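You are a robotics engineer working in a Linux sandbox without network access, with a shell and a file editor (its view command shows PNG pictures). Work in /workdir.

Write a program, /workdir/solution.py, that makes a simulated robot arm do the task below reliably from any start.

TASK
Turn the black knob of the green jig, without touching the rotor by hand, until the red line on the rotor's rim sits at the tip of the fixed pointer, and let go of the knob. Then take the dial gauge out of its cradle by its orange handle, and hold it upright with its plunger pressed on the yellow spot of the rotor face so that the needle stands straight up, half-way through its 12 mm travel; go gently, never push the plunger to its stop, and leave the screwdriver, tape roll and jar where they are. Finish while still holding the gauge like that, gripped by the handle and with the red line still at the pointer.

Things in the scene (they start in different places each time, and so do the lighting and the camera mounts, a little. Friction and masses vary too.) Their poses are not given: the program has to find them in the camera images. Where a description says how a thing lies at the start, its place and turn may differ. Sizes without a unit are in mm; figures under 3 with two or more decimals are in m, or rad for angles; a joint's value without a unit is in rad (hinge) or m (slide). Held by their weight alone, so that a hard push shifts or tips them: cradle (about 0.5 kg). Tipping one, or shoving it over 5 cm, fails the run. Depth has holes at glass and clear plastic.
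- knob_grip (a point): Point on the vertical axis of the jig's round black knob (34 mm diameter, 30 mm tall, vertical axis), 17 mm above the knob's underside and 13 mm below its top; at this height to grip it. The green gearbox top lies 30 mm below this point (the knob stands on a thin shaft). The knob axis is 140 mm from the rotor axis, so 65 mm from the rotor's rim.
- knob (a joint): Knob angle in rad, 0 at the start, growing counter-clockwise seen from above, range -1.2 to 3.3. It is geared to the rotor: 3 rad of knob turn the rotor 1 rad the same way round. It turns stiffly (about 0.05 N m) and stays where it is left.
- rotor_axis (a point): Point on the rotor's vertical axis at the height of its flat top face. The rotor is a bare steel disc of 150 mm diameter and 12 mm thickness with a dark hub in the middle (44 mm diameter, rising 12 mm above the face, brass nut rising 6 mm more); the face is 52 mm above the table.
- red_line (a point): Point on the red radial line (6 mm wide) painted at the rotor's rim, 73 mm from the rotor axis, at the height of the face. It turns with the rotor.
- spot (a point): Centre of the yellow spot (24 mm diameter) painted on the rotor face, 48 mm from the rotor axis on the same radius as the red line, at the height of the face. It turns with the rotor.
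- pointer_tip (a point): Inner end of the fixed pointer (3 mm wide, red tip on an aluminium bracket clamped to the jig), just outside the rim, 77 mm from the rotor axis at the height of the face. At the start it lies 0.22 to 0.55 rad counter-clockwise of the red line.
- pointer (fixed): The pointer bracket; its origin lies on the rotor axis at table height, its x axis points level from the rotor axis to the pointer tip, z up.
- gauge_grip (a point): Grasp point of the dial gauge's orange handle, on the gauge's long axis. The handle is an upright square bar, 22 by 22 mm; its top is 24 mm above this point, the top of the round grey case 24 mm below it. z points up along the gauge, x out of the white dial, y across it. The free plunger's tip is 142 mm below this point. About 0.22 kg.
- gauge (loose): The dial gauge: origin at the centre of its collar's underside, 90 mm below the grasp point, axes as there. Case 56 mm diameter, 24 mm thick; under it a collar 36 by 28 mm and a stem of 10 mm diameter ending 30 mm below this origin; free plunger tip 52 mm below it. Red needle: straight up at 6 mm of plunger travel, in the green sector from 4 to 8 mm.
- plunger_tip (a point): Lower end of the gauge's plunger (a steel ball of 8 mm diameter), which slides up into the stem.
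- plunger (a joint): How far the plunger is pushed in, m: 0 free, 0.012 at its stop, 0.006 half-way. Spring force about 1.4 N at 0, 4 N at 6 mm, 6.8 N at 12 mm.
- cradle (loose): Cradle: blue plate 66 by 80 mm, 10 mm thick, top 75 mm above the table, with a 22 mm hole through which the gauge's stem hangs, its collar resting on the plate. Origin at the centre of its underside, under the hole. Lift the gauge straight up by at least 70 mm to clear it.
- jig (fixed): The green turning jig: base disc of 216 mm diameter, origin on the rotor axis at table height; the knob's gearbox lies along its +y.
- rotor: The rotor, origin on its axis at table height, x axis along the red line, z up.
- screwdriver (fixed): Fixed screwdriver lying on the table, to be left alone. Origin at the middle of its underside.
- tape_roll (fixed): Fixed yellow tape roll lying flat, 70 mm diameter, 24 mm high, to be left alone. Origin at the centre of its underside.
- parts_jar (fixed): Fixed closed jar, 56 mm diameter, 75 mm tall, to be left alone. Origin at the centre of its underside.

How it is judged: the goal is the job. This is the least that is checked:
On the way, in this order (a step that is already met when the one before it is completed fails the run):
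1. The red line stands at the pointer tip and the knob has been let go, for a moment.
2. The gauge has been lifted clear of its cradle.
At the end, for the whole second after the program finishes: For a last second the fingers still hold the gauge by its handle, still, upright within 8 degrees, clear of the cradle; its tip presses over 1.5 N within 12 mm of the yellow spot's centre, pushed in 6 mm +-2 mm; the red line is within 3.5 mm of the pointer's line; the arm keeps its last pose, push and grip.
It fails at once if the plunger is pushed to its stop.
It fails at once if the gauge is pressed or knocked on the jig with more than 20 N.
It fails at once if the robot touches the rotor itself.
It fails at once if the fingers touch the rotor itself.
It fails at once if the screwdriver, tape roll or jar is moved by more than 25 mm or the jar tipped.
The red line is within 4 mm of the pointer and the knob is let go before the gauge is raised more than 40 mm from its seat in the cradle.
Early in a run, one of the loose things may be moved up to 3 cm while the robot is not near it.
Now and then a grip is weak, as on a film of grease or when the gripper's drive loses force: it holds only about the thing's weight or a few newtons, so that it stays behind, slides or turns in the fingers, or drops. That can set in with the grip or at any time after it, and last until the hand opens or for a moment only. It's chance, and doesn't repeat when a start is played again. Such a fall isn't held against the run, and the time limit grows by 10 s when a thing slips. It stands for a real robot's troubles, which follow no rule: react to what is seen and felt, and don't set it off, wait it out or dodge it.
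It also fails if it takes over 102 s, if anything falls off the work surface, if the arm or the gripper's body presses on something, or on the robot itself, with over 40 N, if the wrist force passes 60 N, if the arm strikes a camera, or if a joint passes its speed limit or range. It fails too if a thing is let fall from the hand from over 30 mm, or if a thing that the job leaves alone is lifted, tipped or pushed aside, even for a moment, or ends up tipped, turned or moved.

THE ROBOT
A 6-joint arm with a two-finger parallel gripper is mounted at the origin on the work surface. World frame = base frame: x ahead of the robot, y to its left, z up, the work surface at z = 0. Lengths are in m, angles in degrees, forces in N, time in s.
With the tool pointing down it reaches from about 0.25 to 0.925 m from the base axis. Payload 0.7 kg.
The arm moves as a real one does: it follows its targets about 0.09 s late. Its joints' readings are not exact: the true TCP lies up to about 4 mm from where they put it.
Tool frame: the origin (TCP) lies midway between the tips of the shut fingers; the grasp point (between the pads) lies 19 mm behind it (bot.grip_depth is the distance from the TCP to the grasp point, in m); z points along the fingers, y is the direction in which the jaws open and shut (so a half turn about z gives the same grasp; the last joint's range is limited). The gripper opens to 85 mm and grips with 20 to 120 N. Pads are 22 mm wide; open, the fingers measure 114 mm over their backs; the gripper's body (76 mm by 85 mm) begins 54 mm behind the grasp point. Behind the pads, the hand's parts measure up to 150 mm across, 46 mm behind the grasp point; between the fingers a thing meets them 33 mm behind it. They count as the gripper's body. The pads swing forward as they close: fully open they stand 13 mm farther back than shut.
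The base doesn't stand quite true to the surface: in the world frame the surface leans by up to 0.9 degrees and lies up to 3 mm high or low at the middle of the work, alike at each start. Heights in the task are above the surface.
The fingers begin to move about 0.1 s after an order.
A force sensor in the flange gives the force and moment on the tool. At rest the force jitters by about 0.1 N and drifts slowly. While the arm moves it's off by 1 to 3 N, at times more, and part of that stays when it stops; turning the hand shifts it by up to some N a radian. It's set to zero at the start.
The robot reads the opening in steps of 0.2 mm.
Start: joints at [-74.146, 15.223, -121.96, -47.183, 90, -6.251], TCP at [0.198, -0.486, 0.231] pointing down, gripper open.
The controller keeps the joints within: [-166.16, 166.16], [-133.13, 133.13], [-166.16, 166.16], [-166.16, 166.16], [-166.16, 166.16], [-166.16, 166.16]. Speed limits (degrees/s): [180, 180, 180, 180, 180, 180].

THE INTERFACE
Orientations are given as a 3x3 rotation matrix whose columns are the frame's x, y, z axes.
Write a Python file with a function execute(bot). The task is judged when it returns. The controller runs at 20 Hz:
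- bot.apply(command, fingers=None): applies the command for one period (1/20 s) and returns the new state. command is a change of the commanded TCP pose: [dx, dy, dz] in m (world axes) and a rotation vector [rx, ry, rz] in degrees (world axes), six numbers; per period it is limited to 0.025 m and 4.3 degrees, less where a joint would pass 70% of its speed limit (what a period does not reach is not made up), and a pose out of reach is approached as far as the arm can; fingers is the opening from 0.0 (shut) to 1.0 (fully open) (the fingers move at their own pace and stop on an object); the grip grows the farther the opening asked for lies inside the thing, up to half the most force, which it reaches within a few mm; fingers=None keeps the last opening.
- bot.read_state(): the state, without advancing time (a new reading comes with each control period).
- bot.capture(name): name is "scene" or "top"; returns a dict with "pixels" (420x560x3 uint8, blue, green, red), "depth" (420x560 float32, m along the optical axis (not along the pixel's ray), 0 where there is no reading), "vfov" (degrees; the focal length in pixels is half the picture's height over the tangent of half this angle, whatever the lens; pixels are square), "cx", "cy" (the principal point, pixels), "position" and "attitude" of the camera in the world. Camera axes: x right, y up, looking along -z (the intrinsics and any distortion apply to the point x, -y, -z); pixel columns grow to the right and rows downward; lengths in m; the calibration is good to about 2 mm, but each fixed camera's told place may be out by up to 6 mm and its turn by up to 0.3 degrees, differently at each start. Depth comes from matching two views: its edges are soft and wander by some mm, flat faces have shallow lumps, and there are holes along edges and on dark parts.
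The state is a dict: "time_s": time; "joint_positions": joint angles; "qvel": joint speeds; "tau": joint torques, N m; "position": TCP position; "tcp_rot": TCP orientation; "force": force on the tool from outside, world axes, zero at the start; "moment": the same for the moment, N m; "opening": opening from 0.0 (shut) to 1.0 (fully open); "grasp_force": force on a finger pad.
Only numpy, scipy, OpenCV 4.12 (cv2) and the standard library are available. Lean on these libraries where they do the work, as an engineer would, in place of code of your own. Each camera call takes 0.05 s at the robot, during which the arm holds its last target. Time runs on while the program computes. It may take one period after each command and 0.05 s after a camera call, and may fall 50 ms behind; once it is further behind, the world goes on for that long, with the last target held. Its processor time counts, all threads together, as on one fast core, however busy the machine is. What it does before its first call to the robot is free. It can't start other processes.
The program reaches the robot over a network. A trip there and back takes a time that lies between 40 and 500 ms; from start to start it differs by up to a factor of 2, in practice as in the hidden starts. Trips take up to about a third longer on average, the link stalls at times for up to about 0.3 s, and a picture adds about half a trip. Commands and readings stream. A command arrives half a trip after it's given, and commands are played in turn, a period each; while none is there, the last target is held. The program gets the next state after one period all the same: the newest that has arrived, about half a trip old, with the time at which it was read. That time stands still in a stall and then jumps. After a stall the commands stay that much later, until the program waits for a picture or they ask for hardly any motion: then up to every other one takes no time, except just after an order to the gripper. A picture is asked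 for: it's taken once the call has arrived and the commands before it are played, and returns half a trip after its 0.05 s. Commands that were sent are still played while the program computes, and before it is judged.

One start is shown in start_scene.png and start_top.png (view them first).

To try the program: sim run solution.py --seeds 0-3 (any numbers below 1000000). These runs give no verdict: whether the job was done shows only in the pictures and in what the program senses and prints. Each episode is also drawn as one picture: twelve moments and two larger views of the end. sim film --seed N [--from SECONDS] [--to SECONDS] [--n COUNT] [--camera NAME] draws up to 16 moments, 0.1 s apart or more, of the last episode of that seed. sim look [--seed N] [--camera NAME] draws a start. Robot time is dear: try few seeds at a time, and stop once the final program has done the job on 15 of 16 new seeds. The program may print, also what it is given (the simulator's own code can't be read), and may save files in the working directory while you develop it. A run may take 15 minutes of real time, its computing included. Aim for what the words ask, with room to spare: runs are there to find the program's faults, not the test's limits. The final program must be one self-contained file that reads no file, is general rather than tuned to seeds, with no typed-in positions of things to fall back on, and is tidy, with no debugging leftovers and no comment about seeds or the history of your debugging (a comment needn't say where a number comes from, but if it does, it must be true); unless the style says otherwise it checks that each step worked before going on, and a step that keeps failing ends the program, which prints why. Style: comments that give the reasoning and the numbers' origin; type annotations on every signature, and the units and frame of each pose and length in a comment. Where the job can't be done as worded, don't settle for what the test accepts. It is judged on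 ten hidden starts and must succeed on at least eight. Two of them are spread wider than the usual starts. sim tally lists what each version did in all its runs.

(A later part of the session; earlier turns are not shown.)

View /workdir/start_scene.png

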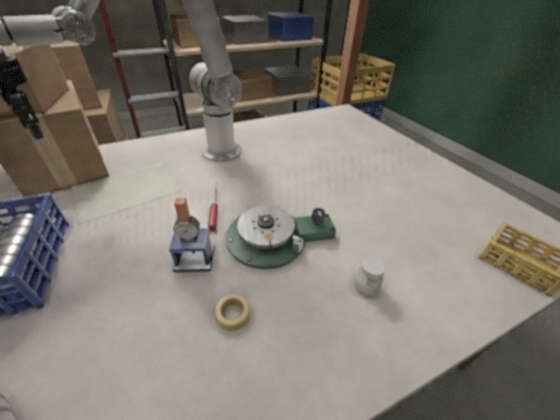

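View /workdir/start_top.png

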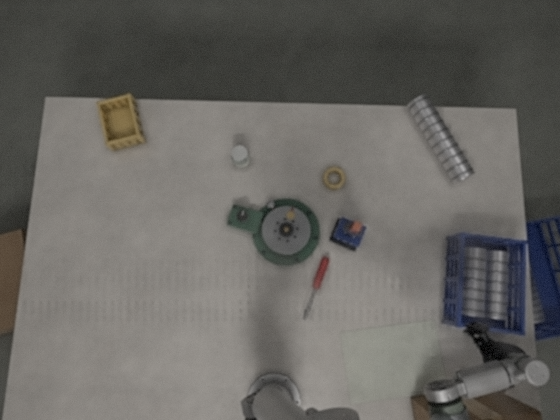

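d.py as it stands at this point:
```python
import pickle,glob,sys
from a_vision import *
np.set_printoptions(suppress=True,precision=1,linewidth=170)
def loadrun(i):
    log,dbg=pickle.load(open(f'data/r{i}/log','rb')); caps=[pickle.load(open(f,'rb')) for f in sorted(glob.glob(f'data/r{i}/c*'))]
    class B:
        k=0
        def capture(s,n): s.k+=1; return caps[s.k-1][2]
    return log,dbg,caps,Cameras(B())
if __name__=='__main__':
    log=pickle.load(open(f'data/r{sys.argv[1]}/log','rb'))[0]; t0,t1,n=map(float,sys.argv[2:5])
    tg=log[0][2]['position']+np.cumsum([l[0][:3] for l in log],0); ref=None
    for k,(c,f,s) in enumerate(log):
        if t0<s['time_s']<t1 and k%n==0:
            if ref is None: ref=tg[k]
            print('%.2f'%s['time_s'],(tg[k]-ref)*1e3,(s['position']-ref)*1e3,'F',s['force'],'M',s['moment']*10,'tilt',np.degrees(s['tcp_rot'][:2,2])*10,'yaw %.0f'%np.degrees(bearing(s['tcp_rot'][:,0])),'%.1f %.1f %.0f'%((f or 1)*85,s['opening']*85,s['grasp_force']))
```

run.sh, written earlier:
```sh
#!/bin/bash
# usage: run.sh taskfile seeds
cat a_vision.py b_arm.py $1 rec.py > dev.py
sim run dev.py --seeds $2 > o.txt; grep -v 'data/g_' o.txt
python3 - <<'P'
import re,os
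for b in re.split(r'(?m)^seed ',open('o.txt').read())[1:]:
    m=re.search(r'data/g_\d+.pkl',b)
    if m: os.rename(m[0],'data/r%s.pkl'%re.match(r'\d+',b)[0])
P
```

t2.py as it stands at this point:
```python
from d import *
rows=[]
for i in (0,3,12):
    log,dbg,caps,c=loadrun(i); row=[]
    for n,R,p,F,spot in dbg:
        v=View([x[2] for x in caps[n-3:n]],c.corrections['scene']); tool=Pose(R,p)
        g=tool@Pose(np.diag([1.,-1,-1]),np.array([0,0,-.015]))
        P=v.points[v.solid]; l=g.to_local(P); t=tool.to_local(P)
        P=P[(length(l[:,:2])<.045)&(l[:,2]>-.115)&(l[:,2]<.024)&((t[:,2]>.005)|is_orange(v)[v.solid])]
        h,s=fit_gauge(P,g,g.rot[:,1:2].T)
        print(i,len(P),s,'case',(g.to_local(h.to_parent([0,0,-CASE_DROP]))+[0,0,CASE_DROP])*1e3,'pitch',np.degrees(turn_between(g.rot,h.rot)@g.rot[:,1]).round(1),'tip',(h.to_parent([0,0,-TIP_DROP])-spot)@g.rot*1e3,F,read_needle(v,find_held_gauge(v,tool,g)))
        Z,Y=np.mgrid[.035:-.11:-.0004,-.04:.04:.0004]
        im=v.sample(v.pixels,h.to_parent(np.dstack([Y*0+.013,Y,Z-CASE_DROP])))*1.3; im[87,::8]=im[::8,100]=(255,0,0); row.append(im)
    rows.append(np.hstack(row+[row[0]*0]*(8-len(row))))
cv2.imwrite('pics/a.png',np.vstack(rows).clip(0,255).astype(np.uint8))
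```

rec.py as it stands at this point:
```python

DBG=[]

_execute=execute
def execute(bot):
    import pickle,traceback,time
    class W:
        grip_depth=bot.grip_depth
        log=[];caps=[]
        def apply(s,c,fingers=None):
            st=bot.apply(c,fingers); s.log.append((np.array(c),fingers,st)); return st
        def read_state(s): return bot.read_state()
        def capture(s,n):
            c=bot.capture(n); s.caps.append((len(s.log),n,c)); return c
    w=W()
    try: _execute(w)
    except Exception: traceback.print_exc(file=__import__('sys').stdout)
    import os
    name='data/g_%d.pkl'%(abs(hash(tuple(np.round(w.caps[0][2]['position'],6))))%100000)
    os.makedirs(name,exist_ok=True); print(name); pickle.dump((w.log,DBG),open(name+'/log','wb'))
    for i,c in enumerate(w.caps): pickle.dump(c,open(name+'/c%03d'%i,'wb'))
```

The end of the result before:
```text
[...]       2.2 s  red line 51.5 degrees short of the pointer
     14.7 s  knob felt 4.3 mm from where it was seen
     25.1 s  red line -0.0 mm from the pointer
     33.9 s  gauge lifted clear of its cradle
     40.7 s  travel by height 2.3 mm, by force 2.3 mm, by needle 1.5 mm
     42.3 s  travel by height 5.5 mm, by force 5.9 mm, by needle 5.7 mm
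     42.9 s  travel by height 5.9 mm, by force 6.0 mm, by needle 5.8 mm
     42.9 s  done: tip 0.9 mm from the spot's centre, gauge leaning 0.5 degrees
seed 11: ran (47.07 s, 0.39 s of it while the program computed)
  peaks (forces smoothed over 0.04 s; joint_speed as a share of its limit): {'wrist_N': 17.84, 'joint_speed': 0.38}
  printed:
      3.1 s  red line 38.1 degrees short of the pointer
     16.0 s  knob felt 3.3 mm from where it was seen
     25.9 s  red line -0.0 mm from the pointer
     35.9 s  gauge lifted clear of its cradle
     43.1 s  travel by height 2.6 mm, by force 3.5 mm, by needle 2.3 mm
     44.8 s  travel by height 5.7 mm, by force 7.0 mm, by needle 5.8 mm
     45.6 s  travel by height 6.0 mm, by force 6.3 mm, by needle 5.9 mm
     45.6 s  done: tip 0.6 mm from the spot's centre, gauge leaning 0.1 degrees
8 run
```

```bash
cd /workdir; cat > t3.py <<'E'
from d import *
cols=[]
for i in map(int,sys.argv[1:]):
    log,dbg,caps,c=loadrun(i); T,S=c.start_views.values()
    ptr=find_pointer(T,c.rotor,find_knob([T,S],c.rotor))
    k=[x[0] for x in caps[11:] if x[1]=='top'][0]; col=[]
    for n in('top','scene'):
        v=View([x[2] for x in caps if x[0]==k and x[1]==n],c.corrections[n])
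        A,B=np.mgrid[.12:.03:-.0002,.024:-.024:-.0002]
        im=v.sample(v.pixels,c.rotor+A[...,None]*heading(ptr)+B[...,None]*heading(ptr+np.pi/2)); g=im.mean(-1,keepdims=True); im=(g+(im-g)*1.8)*240/np.percentile(g,99)
        im[::12,120-17]=im[::12,120+17]=(255,0,0); col.append(im)
    cols.append(np.vstack(col))
cv2.imwrite('pics/a.png',np.hstack(cols).clip(0,255).astype(np.uint8))
E
python3 t3.py 4 5 6 7 8 9 10 11; grep drawn o.txt | sed -n 4p
```

View /workdir/pics/a.png

```text
seed 7 drawn, picture: /workdir/pics/film_30_7.png
```

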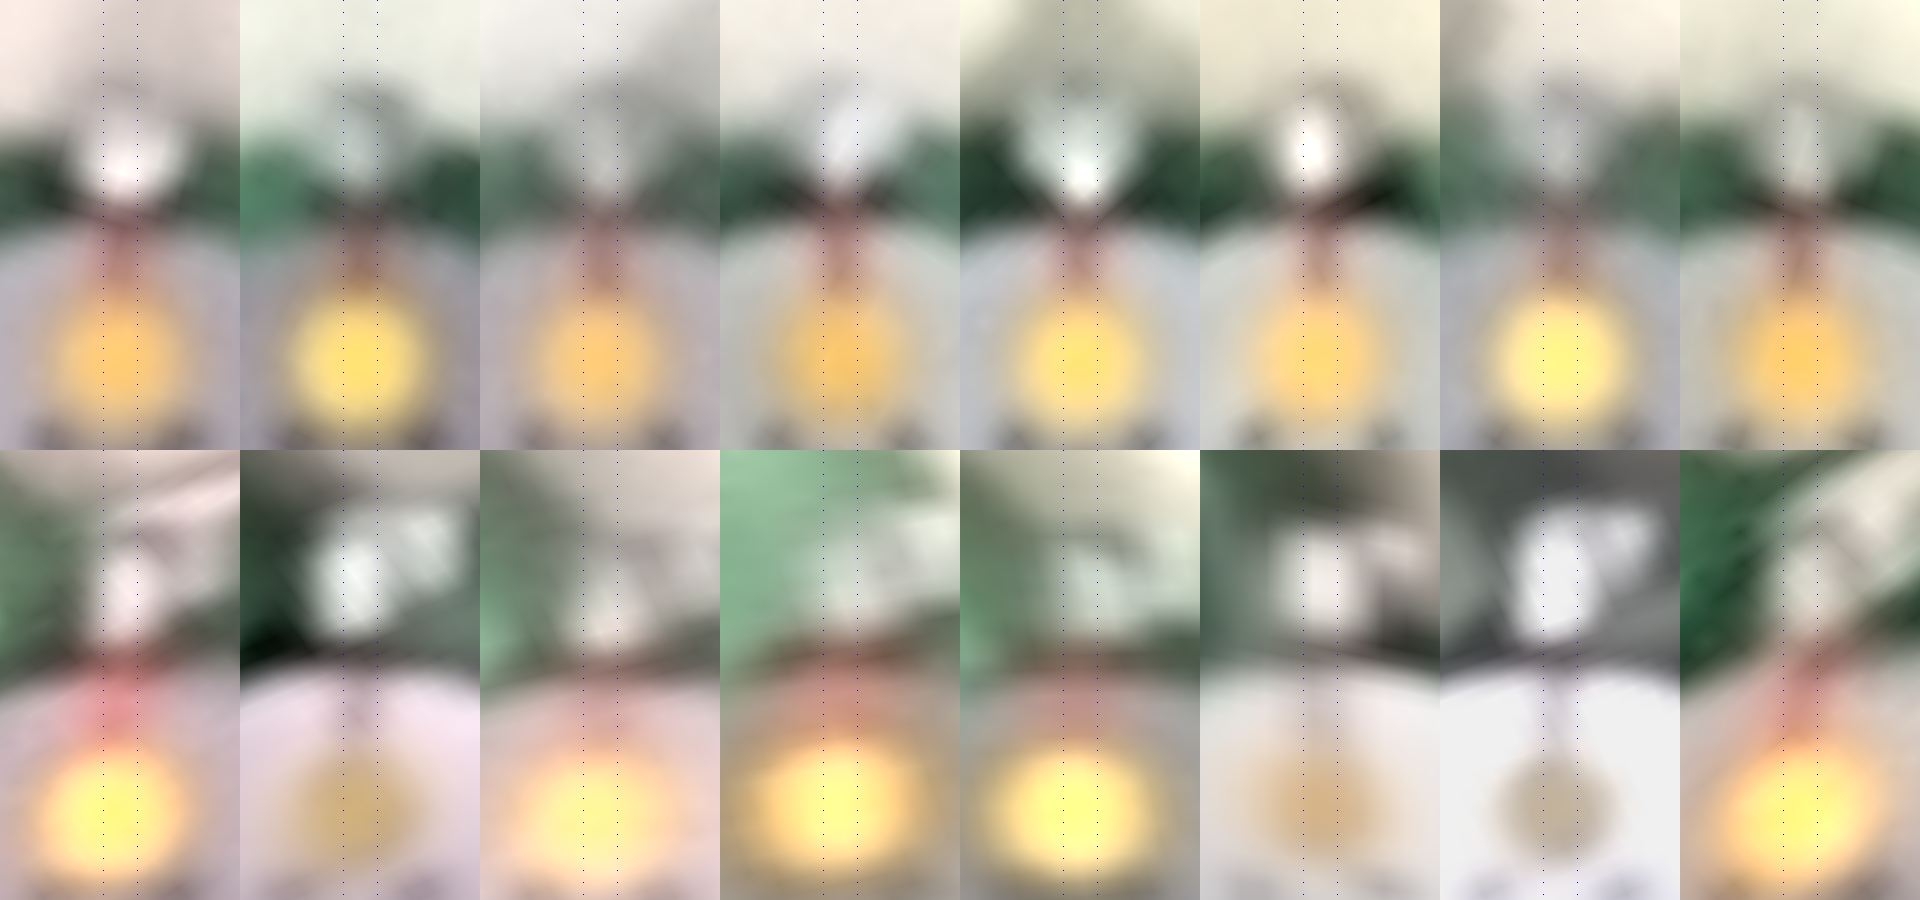

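```bash
cd /workdir; python3 d.py 7 30.3 33 3; cp rec.py rec0.py; python3 - <<'E'
s=open('rec.py').read()
s=s.replace("            st=bot.apply(c,fingers);","""            if s.log:
                q=s.log[-1][2]
                if s.k==0 and fingers is not None and fingers<.2 and q['position'][2]>.22 and q['position'][1]>s.y(): s.k=1; print('DROP',q['position'])
                if 0<s.k<8: s.k+=1; fingers=.275
            st=bot.apply(c,fingers);""").replace("        log=[];caps=[]","        log=[];caps=[];k=0\n        def y(s): return -.15+.25*(s.caps[0][2]['position'][0]*1e5%1)")
open('rec_drop.py','w').write(s)
E
cp rec_drop.py rec.py; ./run.sh c_task.py 20-23
cat > t4.py <<'E'
from d import *
rows=[]
for i in map(int,sys.argv[1:]):
    log,dbg,caps,c=loadrun(i)
    rows.append(np.vstack([cv2.resize([x[2] for x in caps if x[1]==n][-1]['pixels'][130:330,150:400],None,fx=2,fy=2,interpolation=cv2.INTER_CUBIC) for n in('top','scene')]))
cv2.imwrite('pics/a.png',np.hstack(rows))
E
python3 t4.py 20 21 22 23
```

View /workdir/pics/a.png

```text
30.33 [0. 0. 0.] [ 0.2 -0.1  0.4] F [-2.9  1.6  1.1] M [0.4 0.6 0.4] tilt [5.1 0.5] yaw -12 38.0 54.5 0
30.49 [0. 0. 0.] [ 0.2 -0.1  0.4] F [-2.6  1.7  1.1] M [0.5 0.6 0.3] tilt [5.1 0.5] yaw -12 28.2 42.3 0
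30.63 [0. 0. 0.] [ 0.2 -0.1  0.5] F [-2.5  2.4  1.3] M [0.6 0.6 0.4] tilt [5.2 0.5] yaw -12 23.0 30.5 0
30.78 [0. 0. 0.] [ 0.2 -0.1  0.4] F [-3.1  1.3  0. ] M [0.7 0.7 0.4] tilt [5.2 0.6] yaw -12 17.7 24.9 0
30.93 [0. 0. 0.] [ 0.3 -0.2  0.5] F [-2.2  1.3  1.1] M [0.  0.4 0.3] tilt [5.4 0.4] yaw -12 12.5 21.1 60
31.09 [0. 0. 0.] [ 0.3 -0.1  0.5] F [-1.7  1.9  0.5] M [0.8 0.3 0.3] tilt [5.4 0.4] yaw -12 10.7 21.1 60
31.23 [0. 0. 0.] [ 0.2 -0.1  0.5] F [-1.7  1.1 -0.6] M [-0.  -0.1  0.2] tilt [5.3 0.4] yaw -12 10.7 21.6 21
31.39 [-0. -0.  1.] [ 0.2 -0.1  0.5] F [-1.4  1.2 -0.5] M [-0.   0.   0.3] tilt [5.3 0.5] yaw -12 10.7 21.6 20
31.54 [-0.1 -0.  10.2] [ 0.2 -0.1  0.5] F [-1.4  1.2 -0.6] M [-0.1  0.1  0.2] tilt [5.3 0.5] yaw -12 10.7 21.6 20
31.69 [-0.2 -0.  22.1] [-2.7  1.5  1.6] F [-2.2  1.3 -2.1] M [0.2 0.3 0.3] tilt [-0.7  3.9] yaw -12 10.7 21.6 20
31.83 [-0.2 -0.  25. ] [-1.8  1.  15.9] F [-2.3  2.5 -2.5] M [0.8 0.7 0.5] tilt [1.8 2.5] yaw -12 10.7 21.6 13
31.99 [-0.2 -0.  25. ] [-0.4  0.2 25.1] F [-2.5  1.4 -1.6] M [0.5 0.5 0.3] tilt [5.  0.7] yaw -12 10.7 21.4 20
32.33 [-0.1  0.1 25.1] [-0.2  0.1 25.4] F [-2.5  1.4 -1.8] M [0.8 0.7 0.3] tilt [4.9 0.6] yaw -12 10.7 21.4 20
32.48 [ 2.2  2.4 26.3] [-0.  -0.  25.6] F [-2.4  2.1 -1.8] M [0.7 0.8 0.3] tilt [5.  0.5] yaw -12 10.7 21.4 20
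32.63 [ 3.6  3.8 27.1] [ 0.8  0.  26.5] F [-2.5  0.8 -1.6] M [-0.3  0.9  0.2] tilt [2.5 0.8] yaw -12 10.7 21.4 20
32.79 [ 3.6  3.8 27.1] [ 3.3  2.4 27.9] F [-2.2  0.4 -2.1] M [0.  0.6 0.3] tilt [0.6 1.2] yaw -12 10.7 21.4 20
32.94 [ 3.6  3.8 27.1] [ 3.6  3.  28. ] F [-2.6  0.6 -1.1] M [-0.6  0.9  0.4] tilt [0.3 1.2] yaw -12 10.7 21.4 20
seed 20: ran (54.08 s, 0.35 s of it while the program computed)
  peaks (forces smoothed over 0.04 s; joint_speed as a share of its limit): {'wrist_N': 15.21, 'joint_speed': 0.38}
  printed:
      2.5 s  red line 54.5 degrees short of the pointer
     13.6 s  knob felt 7.5 mm from where it was seen
     24.4 s  red line +0.1 mm from the pointer
     32.5 s  the gauge slid 14 mm and swung 0 degrees as it was lifted
     46.2 s  gauge lifted clear of its cradle
    DROP [ 0.57069946 -0.04120481  0.23792788]
     49.2 s  the gauge is not where the fingers should hold it
    stopped: the gauge is not in its cradle
seed 21: ran (43.39 s, 0.33 s of it while the program computed)
  peaks (forces smoothed over 0.04 s; joint_speed as a share of its limit): {'wrist_N': 17.01, 'joint_speed': 0.38}
  printed:
      2.8 s  red line 37.8 degrees short of the pointer
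     15.4 s  knob felt 5.8 mm from where it was seen
     25.4 s  red line +0.0 mm from the pointer
     35.0 s  gauge lifted clear of its cradle
    DROP [0.58462521 0.0355308  0.24032825]
     38.2 s  the gauge is not where the fingers should hold it
    stopped: the gauge is not in its cradle
seed 22: ran (41.96 s, 0.36 s of it while the program computed)
  peaks (forces smoothed over 0.04 s; joint_speed as a share of its limit): {'wrist_N': 14.75, 'joint_speed': 0.4}
  printed:
      2.3 s  red line 51.5 degrees short of the pointer
     15.0 s  knob felt 1.4 mm from where it was seen
     25.4 s  red line -0.1 mm from the pointer
     34.2 s  gauge lifted clear of its cradle
    DROP [ 0.54897537 -0.10696586  0.23664481]
     37.2 s  the gauge is not where the fingers should hold it
    stopped: the gauge is not in its cradle
seed 23: ran (43.34 s, 0.41 s of it while the program computed)
  peaks (forces smoothed over 0.04 s; joint_speed as a share of its limit): {'wrist_N': 12.15, 'joint_speed': 0.38}
  printed:
      2.8 s  red line 39.0 degrees short of the pointer
     15.2 s  knob felt 4.5 mm from where it was seen
     25.0 s  red line +0.5 mm from the pointer
     34.8 s  gauge lifted clear of its cradle
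    DROP [0.56928646 0.06148388 0.23615466]
     38.1 s  the gauge is not where the fingers should hold it
    stopped: the gauge is not in its cradle
seed 20 drawn, picture: /workdir/pics/film_34_20.png
seed 21 drawn, picture: /workdir/pics/film_34_21.png
seed 22 drawn, picture: /workdir/pics/film_34_22.png
seed 23 drawn, picture: /workdir/pics/film_34_23.png
4 run
```

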